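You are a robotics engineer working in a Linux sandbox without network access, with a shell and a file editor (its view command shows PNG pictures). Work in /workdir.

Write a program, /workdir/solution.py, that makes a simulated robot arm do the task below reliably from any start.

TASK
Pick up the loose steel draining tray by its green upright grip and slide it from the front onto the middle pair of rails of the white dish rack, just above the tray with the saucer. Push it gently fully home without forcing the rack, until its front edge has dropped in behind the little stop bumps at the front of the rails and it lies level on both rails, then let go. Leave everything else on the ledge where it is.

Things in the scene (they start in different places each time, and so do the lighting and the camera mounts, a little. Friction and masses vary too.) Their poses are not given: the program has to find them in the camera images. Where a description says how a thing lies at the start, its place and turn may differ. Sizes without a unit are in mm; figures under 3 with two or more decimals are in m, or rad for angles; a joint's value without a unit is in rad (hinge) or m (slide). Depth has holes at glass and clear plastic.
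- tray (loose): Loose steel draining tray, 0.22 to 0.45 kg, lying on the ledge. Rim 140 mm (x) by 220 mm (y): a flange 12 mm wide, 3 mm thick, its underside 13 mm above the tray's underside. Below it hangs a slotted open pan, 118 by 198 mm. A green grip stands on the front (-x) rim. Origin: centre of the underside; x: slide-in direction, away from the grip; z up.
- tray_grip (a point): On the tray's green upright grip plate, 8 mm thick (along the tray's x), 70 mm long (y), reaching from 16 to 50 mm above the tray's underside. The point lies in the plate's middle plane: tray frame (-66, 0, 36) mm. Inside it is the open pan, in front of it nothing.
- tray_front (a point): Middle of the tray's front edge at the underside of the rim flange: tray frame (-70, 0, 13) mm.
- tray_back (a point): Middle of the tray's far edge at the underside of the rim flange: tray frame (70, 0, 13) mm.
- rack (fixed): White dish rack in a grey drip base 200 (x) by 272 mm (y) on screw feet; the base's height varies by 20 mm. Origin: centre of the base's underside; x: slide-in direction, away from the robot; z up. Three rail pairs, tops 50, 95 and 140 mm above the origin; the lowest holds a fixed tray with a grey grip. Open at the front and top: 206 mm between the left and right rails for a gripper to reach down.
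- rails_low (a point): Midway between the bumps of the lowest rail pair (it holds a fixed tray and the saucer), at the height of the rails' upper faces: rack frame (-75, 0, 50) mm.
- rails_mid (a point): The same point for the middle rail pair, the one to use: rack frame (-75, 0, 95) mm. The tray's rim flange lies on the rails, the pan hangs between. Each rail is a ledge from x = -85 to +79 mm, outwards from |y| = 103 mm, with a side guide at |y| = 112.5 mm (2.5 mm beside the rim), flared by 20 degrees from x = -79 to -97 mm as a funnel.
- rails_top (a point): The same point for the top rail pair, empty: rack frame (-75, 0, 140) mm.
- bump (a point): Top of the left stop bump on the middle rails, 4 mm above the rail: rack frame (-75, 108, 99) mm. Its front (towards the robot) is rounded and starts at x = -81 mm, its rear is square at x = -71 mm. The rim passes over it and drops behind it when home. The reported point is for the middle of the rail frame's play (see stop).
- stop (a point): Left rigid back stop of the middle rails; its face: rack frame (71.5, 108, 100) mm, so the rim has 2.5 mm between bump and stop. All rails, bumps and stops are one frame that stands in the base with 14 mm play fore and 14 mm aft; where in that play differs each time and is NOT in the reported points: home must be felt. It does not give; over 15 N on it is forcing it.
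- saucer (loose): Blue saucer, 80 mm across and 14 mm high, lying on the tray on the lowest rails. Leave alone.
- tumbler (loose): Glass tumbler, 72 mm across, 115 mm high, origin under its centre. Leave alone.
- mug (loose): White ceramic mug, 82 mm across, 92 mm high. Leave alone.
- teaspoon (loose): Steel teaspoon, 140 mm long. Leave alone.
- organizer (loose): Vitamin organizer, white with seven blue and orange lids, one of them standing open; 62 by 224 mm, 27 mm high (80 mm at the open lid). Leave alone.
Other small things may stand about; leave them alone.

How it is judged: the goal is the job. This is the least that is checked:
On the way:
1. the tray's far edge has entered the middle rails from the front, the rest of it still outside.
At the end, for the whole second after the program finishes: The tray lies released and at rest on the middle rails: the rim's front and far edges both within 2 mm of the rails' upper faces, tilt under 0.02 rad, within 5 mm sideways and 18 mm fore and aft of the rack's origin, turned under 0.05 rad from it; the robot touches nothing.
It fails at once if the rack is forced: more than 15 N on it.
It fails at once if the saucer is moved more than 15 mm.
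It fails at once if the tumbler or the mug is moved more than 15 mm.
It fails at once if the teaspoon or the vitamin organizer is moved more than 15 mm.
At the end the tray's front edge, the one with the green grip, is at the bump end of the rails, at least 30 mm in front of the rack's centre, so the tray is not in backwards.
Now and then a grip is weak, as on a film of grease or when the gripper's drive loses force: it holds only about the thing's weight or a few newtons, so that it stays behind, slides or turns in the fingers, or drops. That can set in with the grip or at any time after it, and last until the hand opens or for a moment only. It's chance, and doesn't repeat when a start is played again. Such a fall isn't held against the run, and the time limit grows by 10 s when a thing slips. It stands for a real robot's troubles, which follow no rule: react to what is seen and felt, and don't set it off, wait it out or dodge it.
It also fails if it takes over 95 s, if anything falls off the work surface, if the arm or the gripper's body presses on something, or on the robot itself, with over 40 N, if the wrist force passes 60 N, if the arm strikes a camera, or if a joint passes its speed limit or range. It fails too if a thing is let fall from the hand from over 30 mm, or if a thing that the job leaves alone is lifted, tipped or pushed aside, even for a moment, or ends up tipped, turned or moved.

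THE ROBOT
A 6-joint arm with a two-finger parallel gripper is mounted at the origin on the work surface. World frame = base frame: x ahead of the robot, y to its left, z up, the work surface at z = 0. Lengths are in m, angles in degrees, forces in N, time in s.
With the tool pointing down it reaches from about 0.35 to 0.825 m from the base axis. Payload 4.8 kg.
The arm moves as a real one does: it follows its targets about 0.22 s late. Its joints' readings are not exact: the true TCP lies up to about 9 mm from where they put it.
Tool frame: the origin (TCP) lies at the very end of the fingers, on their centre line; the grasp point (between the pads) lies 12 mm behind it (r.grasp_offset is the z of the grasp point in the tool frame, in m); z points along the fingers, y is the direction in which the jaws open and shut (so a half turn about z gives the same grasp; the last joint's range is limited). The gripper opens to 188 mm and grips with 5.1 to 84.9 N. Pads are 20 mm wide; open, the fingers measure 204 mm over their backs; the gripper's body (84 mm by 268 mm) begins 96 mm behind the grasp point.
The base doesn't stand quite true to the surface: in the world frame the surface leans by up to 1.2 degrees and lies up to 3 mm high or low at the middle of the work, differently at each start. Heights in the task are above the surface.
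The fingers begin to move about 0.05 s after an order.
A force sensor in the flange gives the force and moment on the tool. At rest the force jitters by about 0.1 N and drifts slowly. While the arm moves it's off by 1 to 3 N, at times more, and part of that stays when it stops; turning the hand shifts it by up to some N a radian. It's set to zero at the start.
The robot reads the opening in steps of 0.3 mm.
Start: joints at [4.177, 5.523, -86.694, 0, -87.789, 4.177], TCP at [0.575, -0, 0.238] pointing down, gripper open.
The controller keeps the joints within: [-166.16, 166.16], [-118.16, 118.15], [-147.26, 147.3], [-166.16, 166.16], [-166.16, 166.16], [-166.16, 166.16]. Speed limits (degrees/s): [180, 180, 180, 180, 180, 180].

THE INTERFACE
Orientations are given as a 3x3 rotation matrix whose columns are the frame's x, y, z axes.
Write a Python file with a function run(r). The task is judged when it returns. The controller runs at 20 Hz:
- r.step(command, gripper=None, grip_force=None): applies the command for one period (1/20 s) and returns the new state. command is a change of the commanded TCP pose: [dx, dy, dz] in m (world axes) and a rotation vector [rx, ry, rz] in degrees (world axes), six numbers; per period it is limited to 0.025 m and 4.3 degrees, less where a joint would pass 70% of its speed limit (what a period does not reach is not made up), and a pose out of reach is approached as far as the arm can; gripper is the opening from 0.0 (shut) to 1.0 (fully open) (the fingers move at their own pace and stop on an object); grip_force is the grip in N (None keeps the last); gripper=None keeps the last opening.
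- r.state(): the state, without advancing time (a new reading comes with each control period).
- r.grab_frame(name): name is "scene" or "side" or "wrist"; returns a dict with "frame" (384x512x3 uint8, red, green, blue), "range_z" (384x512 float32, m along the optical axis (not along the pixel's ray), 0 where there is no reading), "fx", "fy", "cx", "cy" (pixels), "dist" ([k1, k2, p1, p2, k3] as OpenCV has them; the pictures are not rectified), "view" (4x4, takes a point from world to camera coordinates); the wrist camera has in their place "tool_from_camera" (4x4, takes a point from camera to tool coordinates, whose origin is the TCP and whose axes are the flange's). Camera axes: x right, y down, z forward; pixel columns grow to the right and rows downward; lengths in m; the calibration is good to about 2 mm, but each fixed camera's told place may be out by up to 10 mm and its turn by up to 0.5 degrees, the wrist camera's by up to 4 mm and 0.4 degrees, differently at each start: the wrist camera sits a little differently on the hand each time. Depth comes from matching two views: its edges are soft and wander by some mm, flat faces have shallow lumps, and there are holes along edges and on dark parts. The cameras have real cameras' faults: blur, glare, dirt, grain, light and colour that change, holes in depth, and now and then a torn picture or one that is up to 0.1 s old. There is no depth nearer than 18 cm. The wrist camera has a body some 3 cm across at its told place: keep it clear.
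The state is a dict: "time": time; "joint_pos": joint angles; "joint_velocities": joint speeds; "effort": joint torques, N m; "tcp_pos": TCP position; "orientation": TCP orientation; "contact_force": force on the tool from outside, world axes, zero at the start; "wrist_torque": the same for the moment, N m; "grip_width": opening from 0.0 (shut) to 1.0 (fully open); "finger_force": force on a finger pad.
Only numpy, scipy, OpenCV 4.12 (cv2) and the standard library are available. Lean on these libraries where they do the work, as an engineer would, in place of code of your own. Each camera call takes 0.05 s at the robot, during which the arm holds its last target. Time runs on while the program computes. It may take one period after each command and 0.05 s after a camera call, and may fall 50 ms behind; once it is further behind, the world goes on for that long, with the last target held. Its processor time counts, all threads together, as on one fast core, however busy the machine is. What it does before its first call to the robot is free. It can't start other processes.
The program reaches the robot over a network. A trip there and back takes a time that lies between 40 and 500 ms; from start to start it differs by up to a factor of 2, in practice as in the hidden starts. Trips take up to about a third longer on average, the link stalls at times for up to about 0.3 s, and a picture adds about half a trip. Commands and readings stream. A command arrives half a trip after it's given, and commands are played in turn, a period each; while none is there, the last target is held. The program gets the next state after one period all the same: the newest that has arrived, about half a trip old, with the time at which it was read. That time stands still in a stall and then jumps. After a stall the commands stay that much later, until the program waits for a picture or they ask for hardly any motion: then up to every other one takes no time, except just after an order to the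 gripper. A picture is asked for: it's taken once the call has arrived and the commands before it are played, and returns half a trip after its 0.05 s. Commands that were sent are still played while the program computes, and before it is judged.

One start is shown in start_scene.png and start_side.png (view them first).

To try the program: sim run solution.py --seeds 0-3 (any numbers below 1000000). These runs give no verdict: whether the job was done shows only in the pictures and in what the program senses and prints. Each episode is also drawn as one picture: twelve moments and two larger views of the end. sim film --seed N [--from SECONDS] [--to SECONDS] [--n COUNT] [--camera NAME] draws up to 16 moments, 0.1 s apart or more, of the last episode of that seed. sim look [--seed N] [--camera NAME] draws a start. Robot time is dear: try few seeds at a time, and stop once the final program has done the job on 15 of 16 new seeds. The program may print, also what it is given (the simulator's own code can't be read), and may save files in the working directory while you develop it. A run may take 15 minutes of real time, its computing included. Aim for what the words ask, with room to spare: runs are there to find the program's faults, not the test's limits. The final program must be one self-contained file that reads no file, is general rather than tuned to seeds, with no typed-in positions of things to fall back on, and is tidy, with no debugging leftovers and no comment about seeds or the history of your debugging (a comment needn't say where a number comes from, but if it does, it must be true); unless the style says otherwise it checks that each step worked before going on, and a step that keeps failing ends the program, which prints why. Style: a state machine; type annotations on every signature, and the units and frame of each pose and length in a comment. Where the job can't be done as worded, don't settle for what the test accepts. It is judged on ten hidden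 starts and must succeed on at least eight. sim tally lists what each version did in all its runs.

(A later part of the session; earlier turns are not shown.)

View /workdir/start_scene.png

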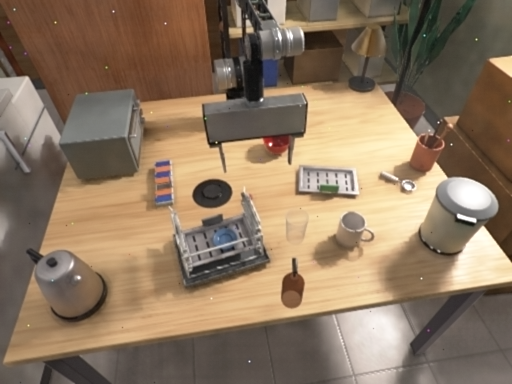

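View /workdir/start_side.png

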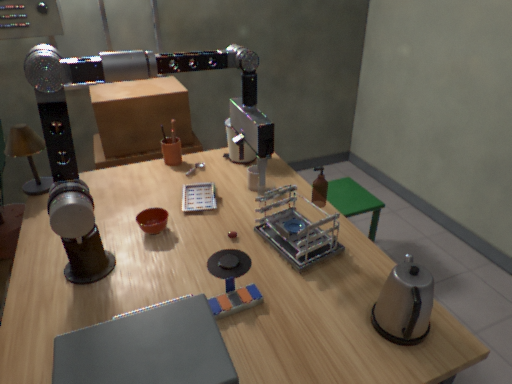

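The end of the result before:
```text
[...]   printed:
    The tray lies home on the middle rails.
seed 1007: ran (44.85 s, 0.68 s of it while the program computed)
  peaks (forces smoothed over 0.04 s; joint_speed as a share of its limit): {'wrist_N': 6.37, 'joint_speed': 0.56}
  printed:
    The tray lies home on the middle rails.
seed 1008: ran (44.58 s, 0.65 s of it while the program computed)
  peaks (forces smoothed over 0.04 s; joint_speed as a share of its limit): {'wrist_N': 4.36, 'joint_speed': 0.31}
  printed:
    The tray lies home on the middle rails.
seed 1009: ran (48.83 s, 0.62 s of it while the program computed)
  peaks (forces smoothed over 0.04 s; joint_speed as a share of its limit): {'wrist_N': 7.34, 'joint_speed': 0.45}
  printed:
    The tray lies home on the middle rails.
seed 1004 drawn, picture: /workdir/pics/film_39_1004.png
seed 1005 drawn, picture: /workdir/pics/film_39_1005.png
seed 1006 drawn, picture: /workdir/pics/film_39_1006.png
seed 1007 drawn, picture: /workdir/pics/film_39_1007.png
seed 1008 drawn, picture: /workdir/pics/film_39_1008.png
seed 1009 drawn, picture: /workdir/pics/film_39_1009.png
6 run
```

```bash
cd /workdir; sim run solution.py --seeds 1010-1015; sim tally | tail -30; python3 - <<'E'
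import cv2,glob,numpy as np
a=[];b=[]
for s in range(1000,1016):
    im=cv2.imread(glob.glob(f'pics/film_*_{s}.png')[0])
    f,l=im[:225,:300],im[450:675,900:]
    g=lambda x:cv2.cvtColor(x,cv2.COLOR_BGR2GRAY)
    d=cv2.resize(np.dstack([g(l),g(l),g(f)])[60:190,30:270],None,fx=2,fy=2,interpolation=cv2.INTER_CUBIC); cv2.putText(d,str(s),(2,16),0,.6,(0,255,255),2); a.append(d)
    w=im[690:1040,110:530].copy(); cv2.putText(w,str(s),(2,16),0,.6,(0,0,255),2); b.append(w)
for n,x in (('m.png',a),('m2.png',b)): cv2.imwrite(n,np.vstack([np.hstack(x[i:i+4]) for i in range(0,16,4)]))
E
```

View /workdir/m.png

View /workdir/m2.png

```text
seed 1010: ran (48.36 s, 0.72 s of it while the program computed)
  peaks (forces smoothed over 0.04 s; joint_speed as a share of its limit): {'wrist_N': 5.98, 'joint_speed': 0.5}
  printed:
    The tray lies home on the middle rails.
seed 1011: ran (46.36 s, 0.67 s of it while the program computed)
  peaks (forces smoothed over 0.04 s; joint_speed as a share of its limit): {'wrist_N': 7.25, 'joint_speed': 0.39}
  printed:
    The tray lies home on the middle rails.
seed 1012: ran (73.7 s, 0.81 s of it while the program computed)
  peaks (forces smoothed over 0.04 s; joint_speed as a share of its limit): {'wrist_N': 5.65, 'joint_speed': 0.6}
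  printed:
    LIFT failed at 18.2 s: the jaws have lost their force
    LIFT failed at 32.4 s: the jaws have lost their force
    The tray lies home on the middle rails.
seed 1013: ran (62.36 s, 0.79 s of it while the program computed)
  peaks (forces smoothed over 0.04 s; joint_speed as a share of its limit): {'wrist_N': 5.89, 'joint_speed': 0.21}
  printed:
    LIFT failed at 19.1 s: the jaws have lost their force
    The tray lies home on the middle rails.
seed 1014: ran (47.61 s, 0.68 s of it while the program computed)
  peaks (forces smoothed over 0.04 s; joint_speed as a share of its limit): {'wrist_N': 6.55, 'joint_speed': 0.35}
  printed:
    The tray lies home on the middle rails.
seed 1015: ran (46.03 s, 0.68 s of it while the program computed)
  peaks (forces smoothed over 0.04 s; joint_speed as a share of its limit): {'wrist_N': 6.3, 'joint_speed': 0.46}
  printed:
    The tray lies home on the middle rails.
seed 1010 drawn, picture: /workdir/pics/film_45_1010.png
seed 1011 drawn, picture: /workdir/pics/film_45_1011.png
seed 1012 drawn, picture: /workdir/pics/film_45_1012.png
seed 1013 drawn, picture: /workdir/pics/film_45_1013.png
seed 1014 drawn, picture: /workdir/pics/film_45_1014.png
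seed 1015 drawn, picture: /workdir/pics/film_45_1015.png
6 run
versions 1-6: 18 runs
version 7, devf.py: 1 runs, on seeds 73; peak wrist force 11 N, highest fall 0 mm, largest shift of a thing to be left alone 0 mm
version 8, devf.py: 1 runs, on seeds 22; peak wrist force 18 N, highest fall 2 mm, largest shift of a thing to be left alone 0 mm
version 9, devf.py: 1 runs, on seeds 45; peak wrist force 5 N, highest fall 0 mm, largest shift of a thing to be left alone 0 mm
version 10, devf.py: 1 runs, on seeds 64; peak wrist force 6 N, highest fall 15 mm, largest shift of a thing to be left alone 0 mm
version 11, devf.py: 1 runs, on seeds 22; peak wrist force 7 N, highest fall 1 mm, largest shift of a thing to be left alone 0 mm
version 12, devf.py: 1 runs, on seeds 65; peak wrist force 18 N, highest fall 3 mm, largest shift of a thing to be left alone 0 mm
version 13, devf.py: 1 runs, on seeds 39; peak wrist force 18 N, highest fall 4 mm, largest shift of a thing to be left alone 0 mm
version 14, devf.py: 1 runs, on seeds 32; peak wrist force 6 N, highest fall 80 mm, largest shift of a thing to be left alone 291 mm
version 15, devf.py: 1 runs, on seeds 73; peak wrist force 7 N, highest fall 19 mm, largest shift of a thing to be left alone 0 mm
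version 16, devf.py: 1 runs, on seeds 0; peak wrist force 7 N, highest fall 0 mm, largest shift of a thing to be left alone 0 mm
version 17, devf.py: 1 runs, on seeds 27; peak wrist force 6 N, highest fall 0 mm, largest shift of a thing to be left alone 0 mm
version 18, solution.py as it stands: 16 runs, on seeds 1000-1015; peak wrist force 7 N, highest fall 2 mm, largest shift of a thing to be left alone 0 mm
```

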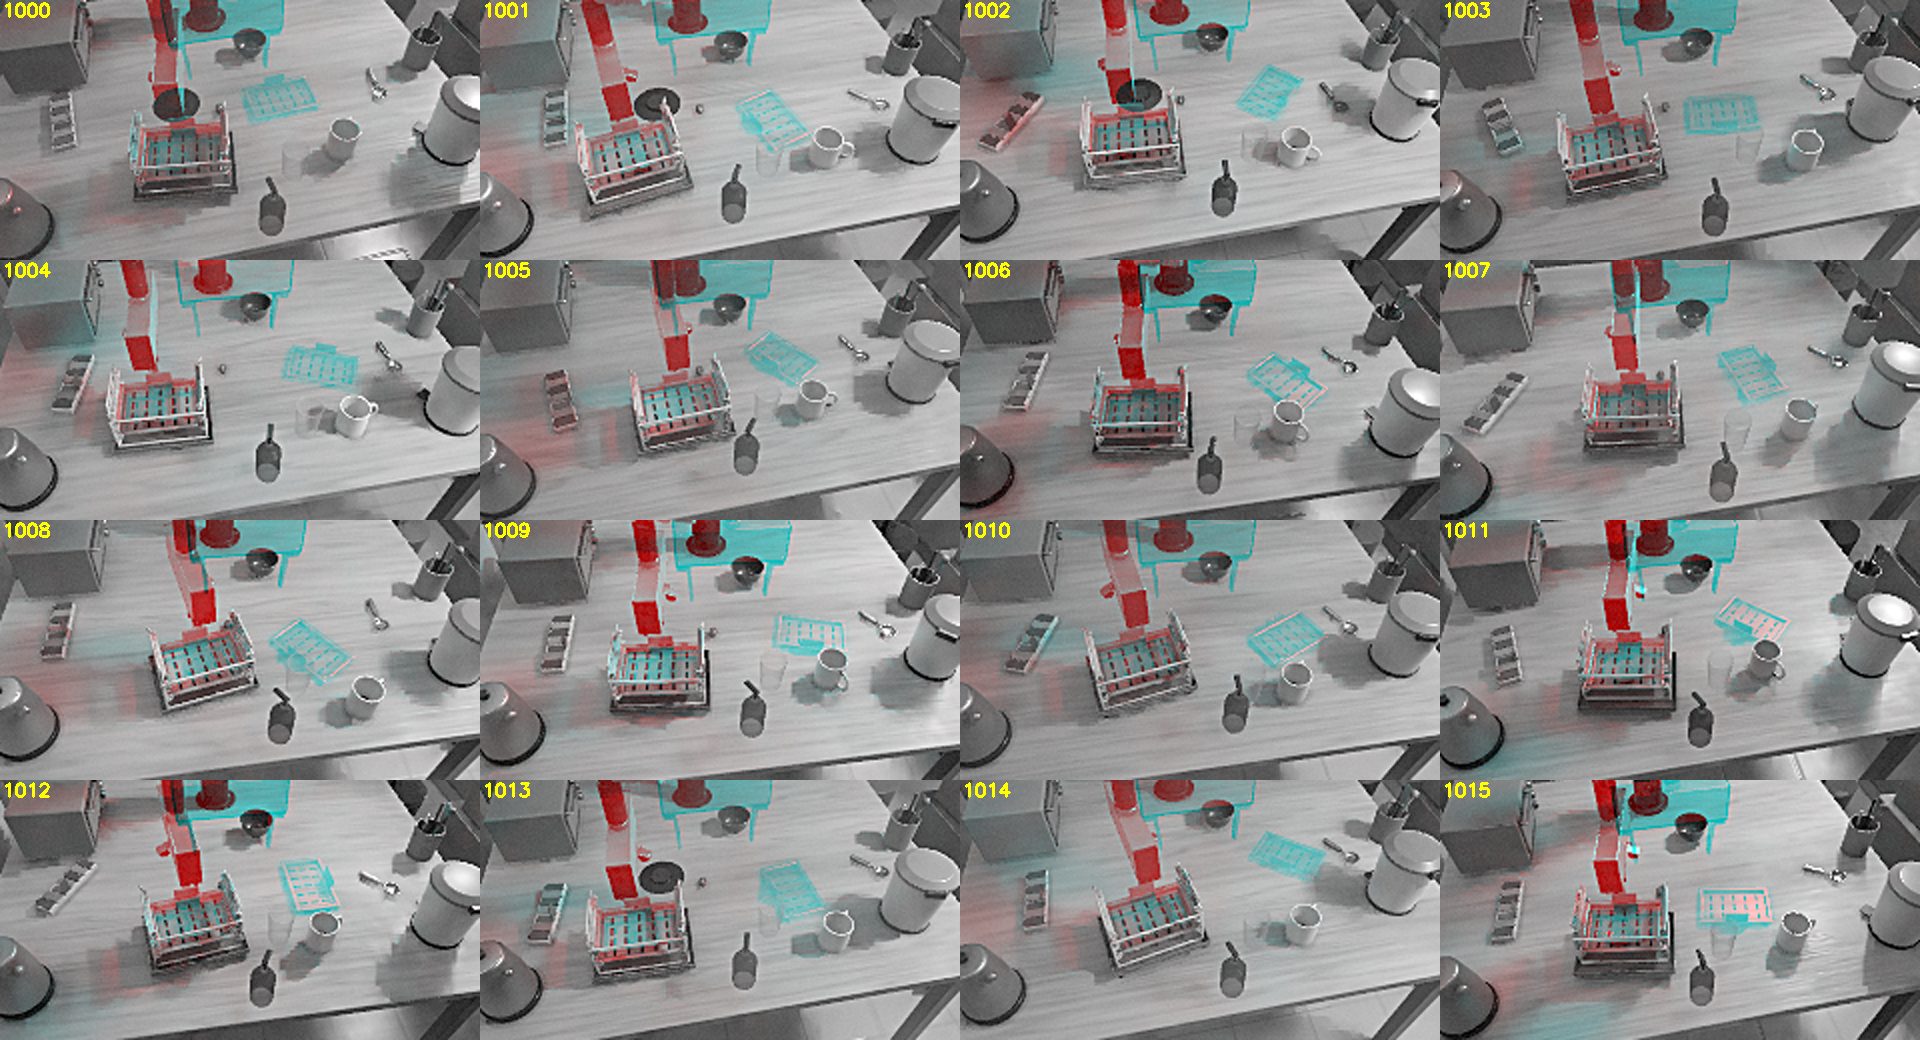

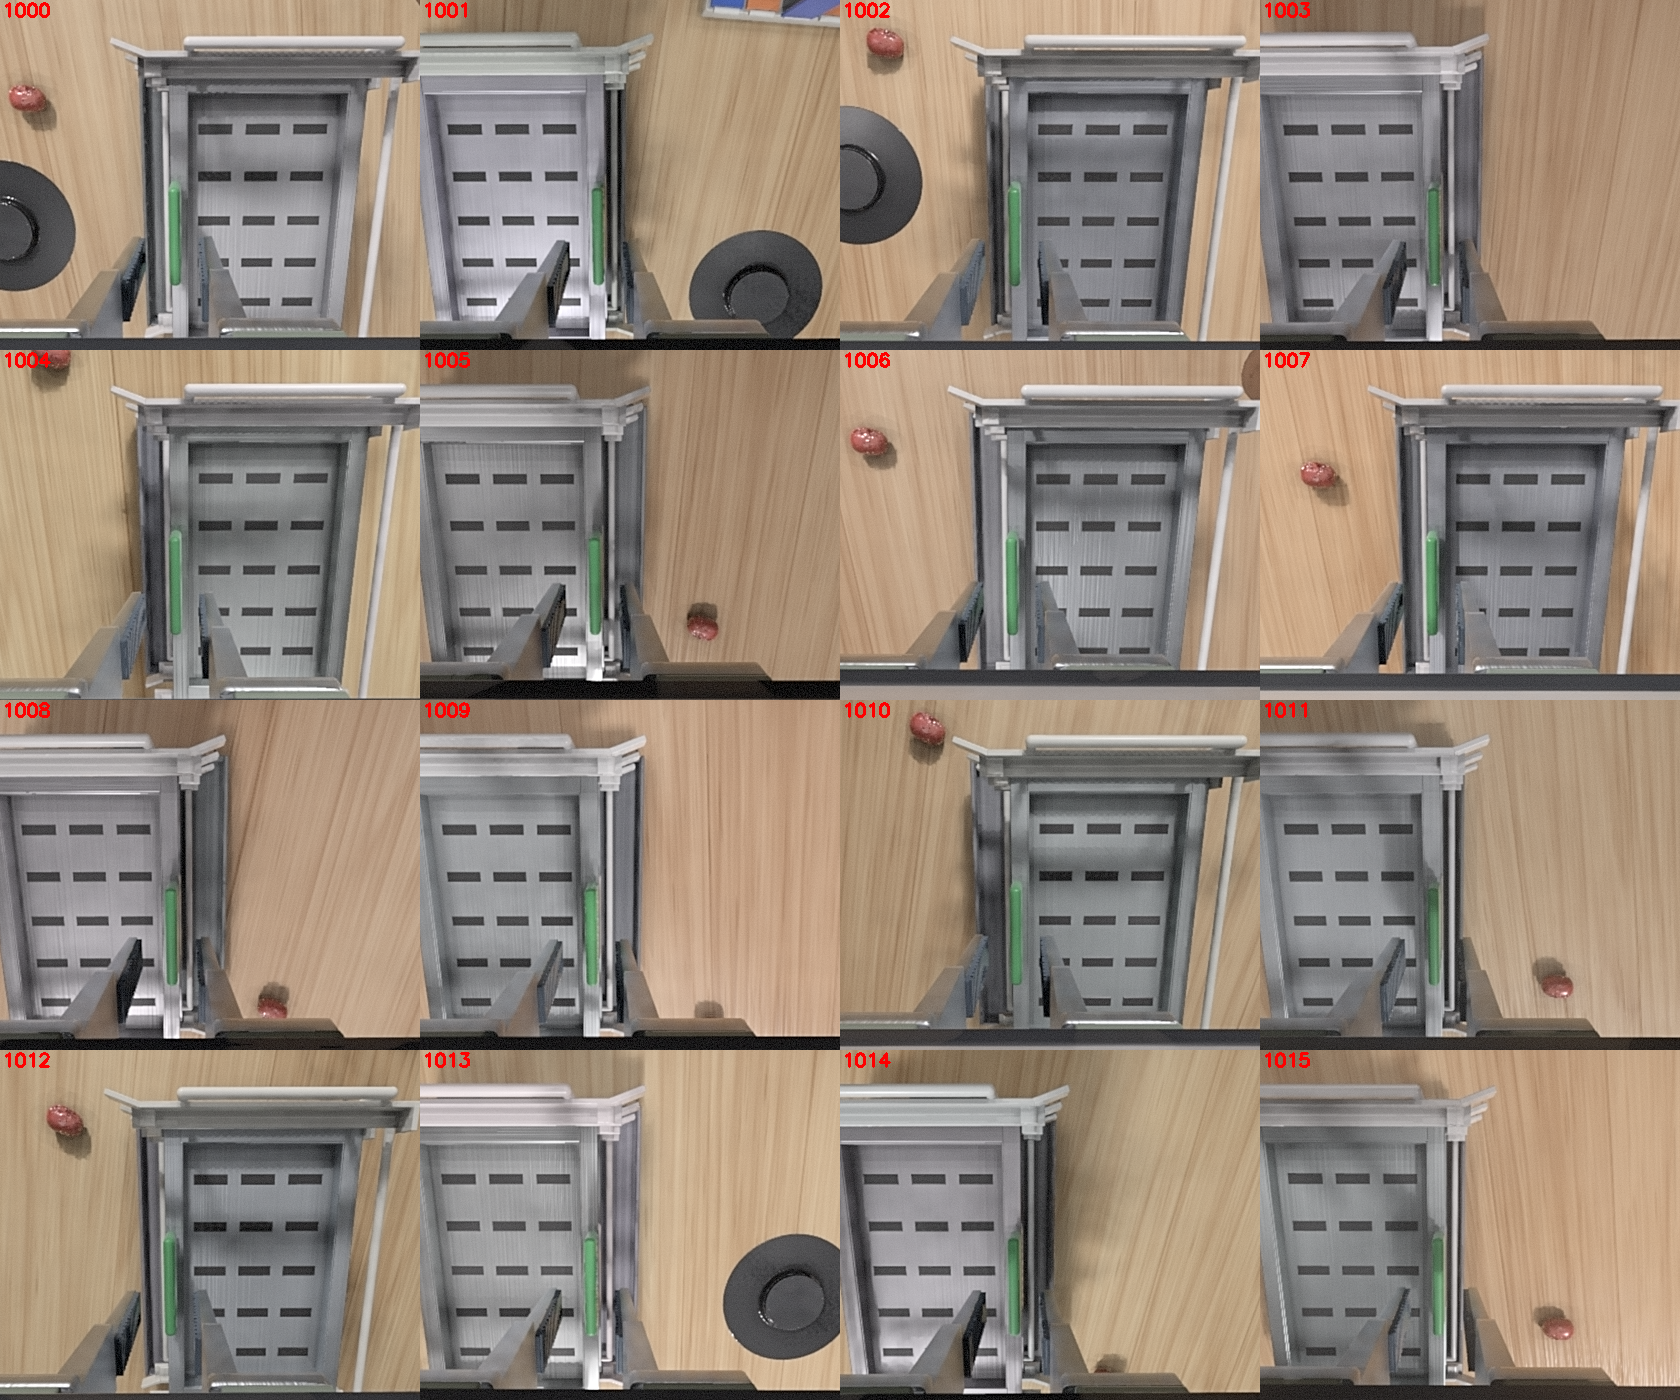

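```bash
cd /workdir; python3 -c "
import cv2,numpy as np,pickle
s,fr,_=pickle.load(open('data/run_952238_1068.pkl','rb'))
p=lambda t:min(fr,key=lambda f:abs(f['state']['time']-t))['frame'][...,::-1]
im=cv2.imread('pics/film_26_32.png')
cv2.imwrite('m.png',np.hstack([p(8.7),p(63.4),cv2.resize(im[675:,600:],(512,384))]))"
python3 - <<'E'
import ast
t=ast.parse(open('/workdir/solution.py').read())
print('unannotated:',[f.name for f in ast.walk(t) if isinstance(f,ast.FunctionDef) and (f.returns is None or any(a.annotation is None and a.arg!='self' for a in f.args.args))])
E
grep -niE "seed|open\(|pickle|debug" solution.py; wc -l solution.py
```

View /workdir/m.png

```text
unannotated: []
969 solution.py
```

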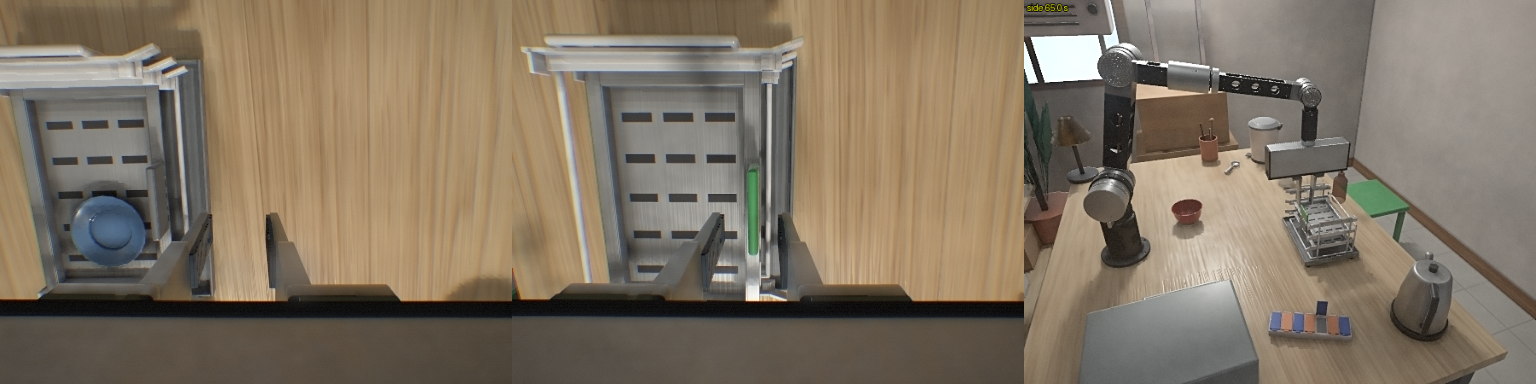

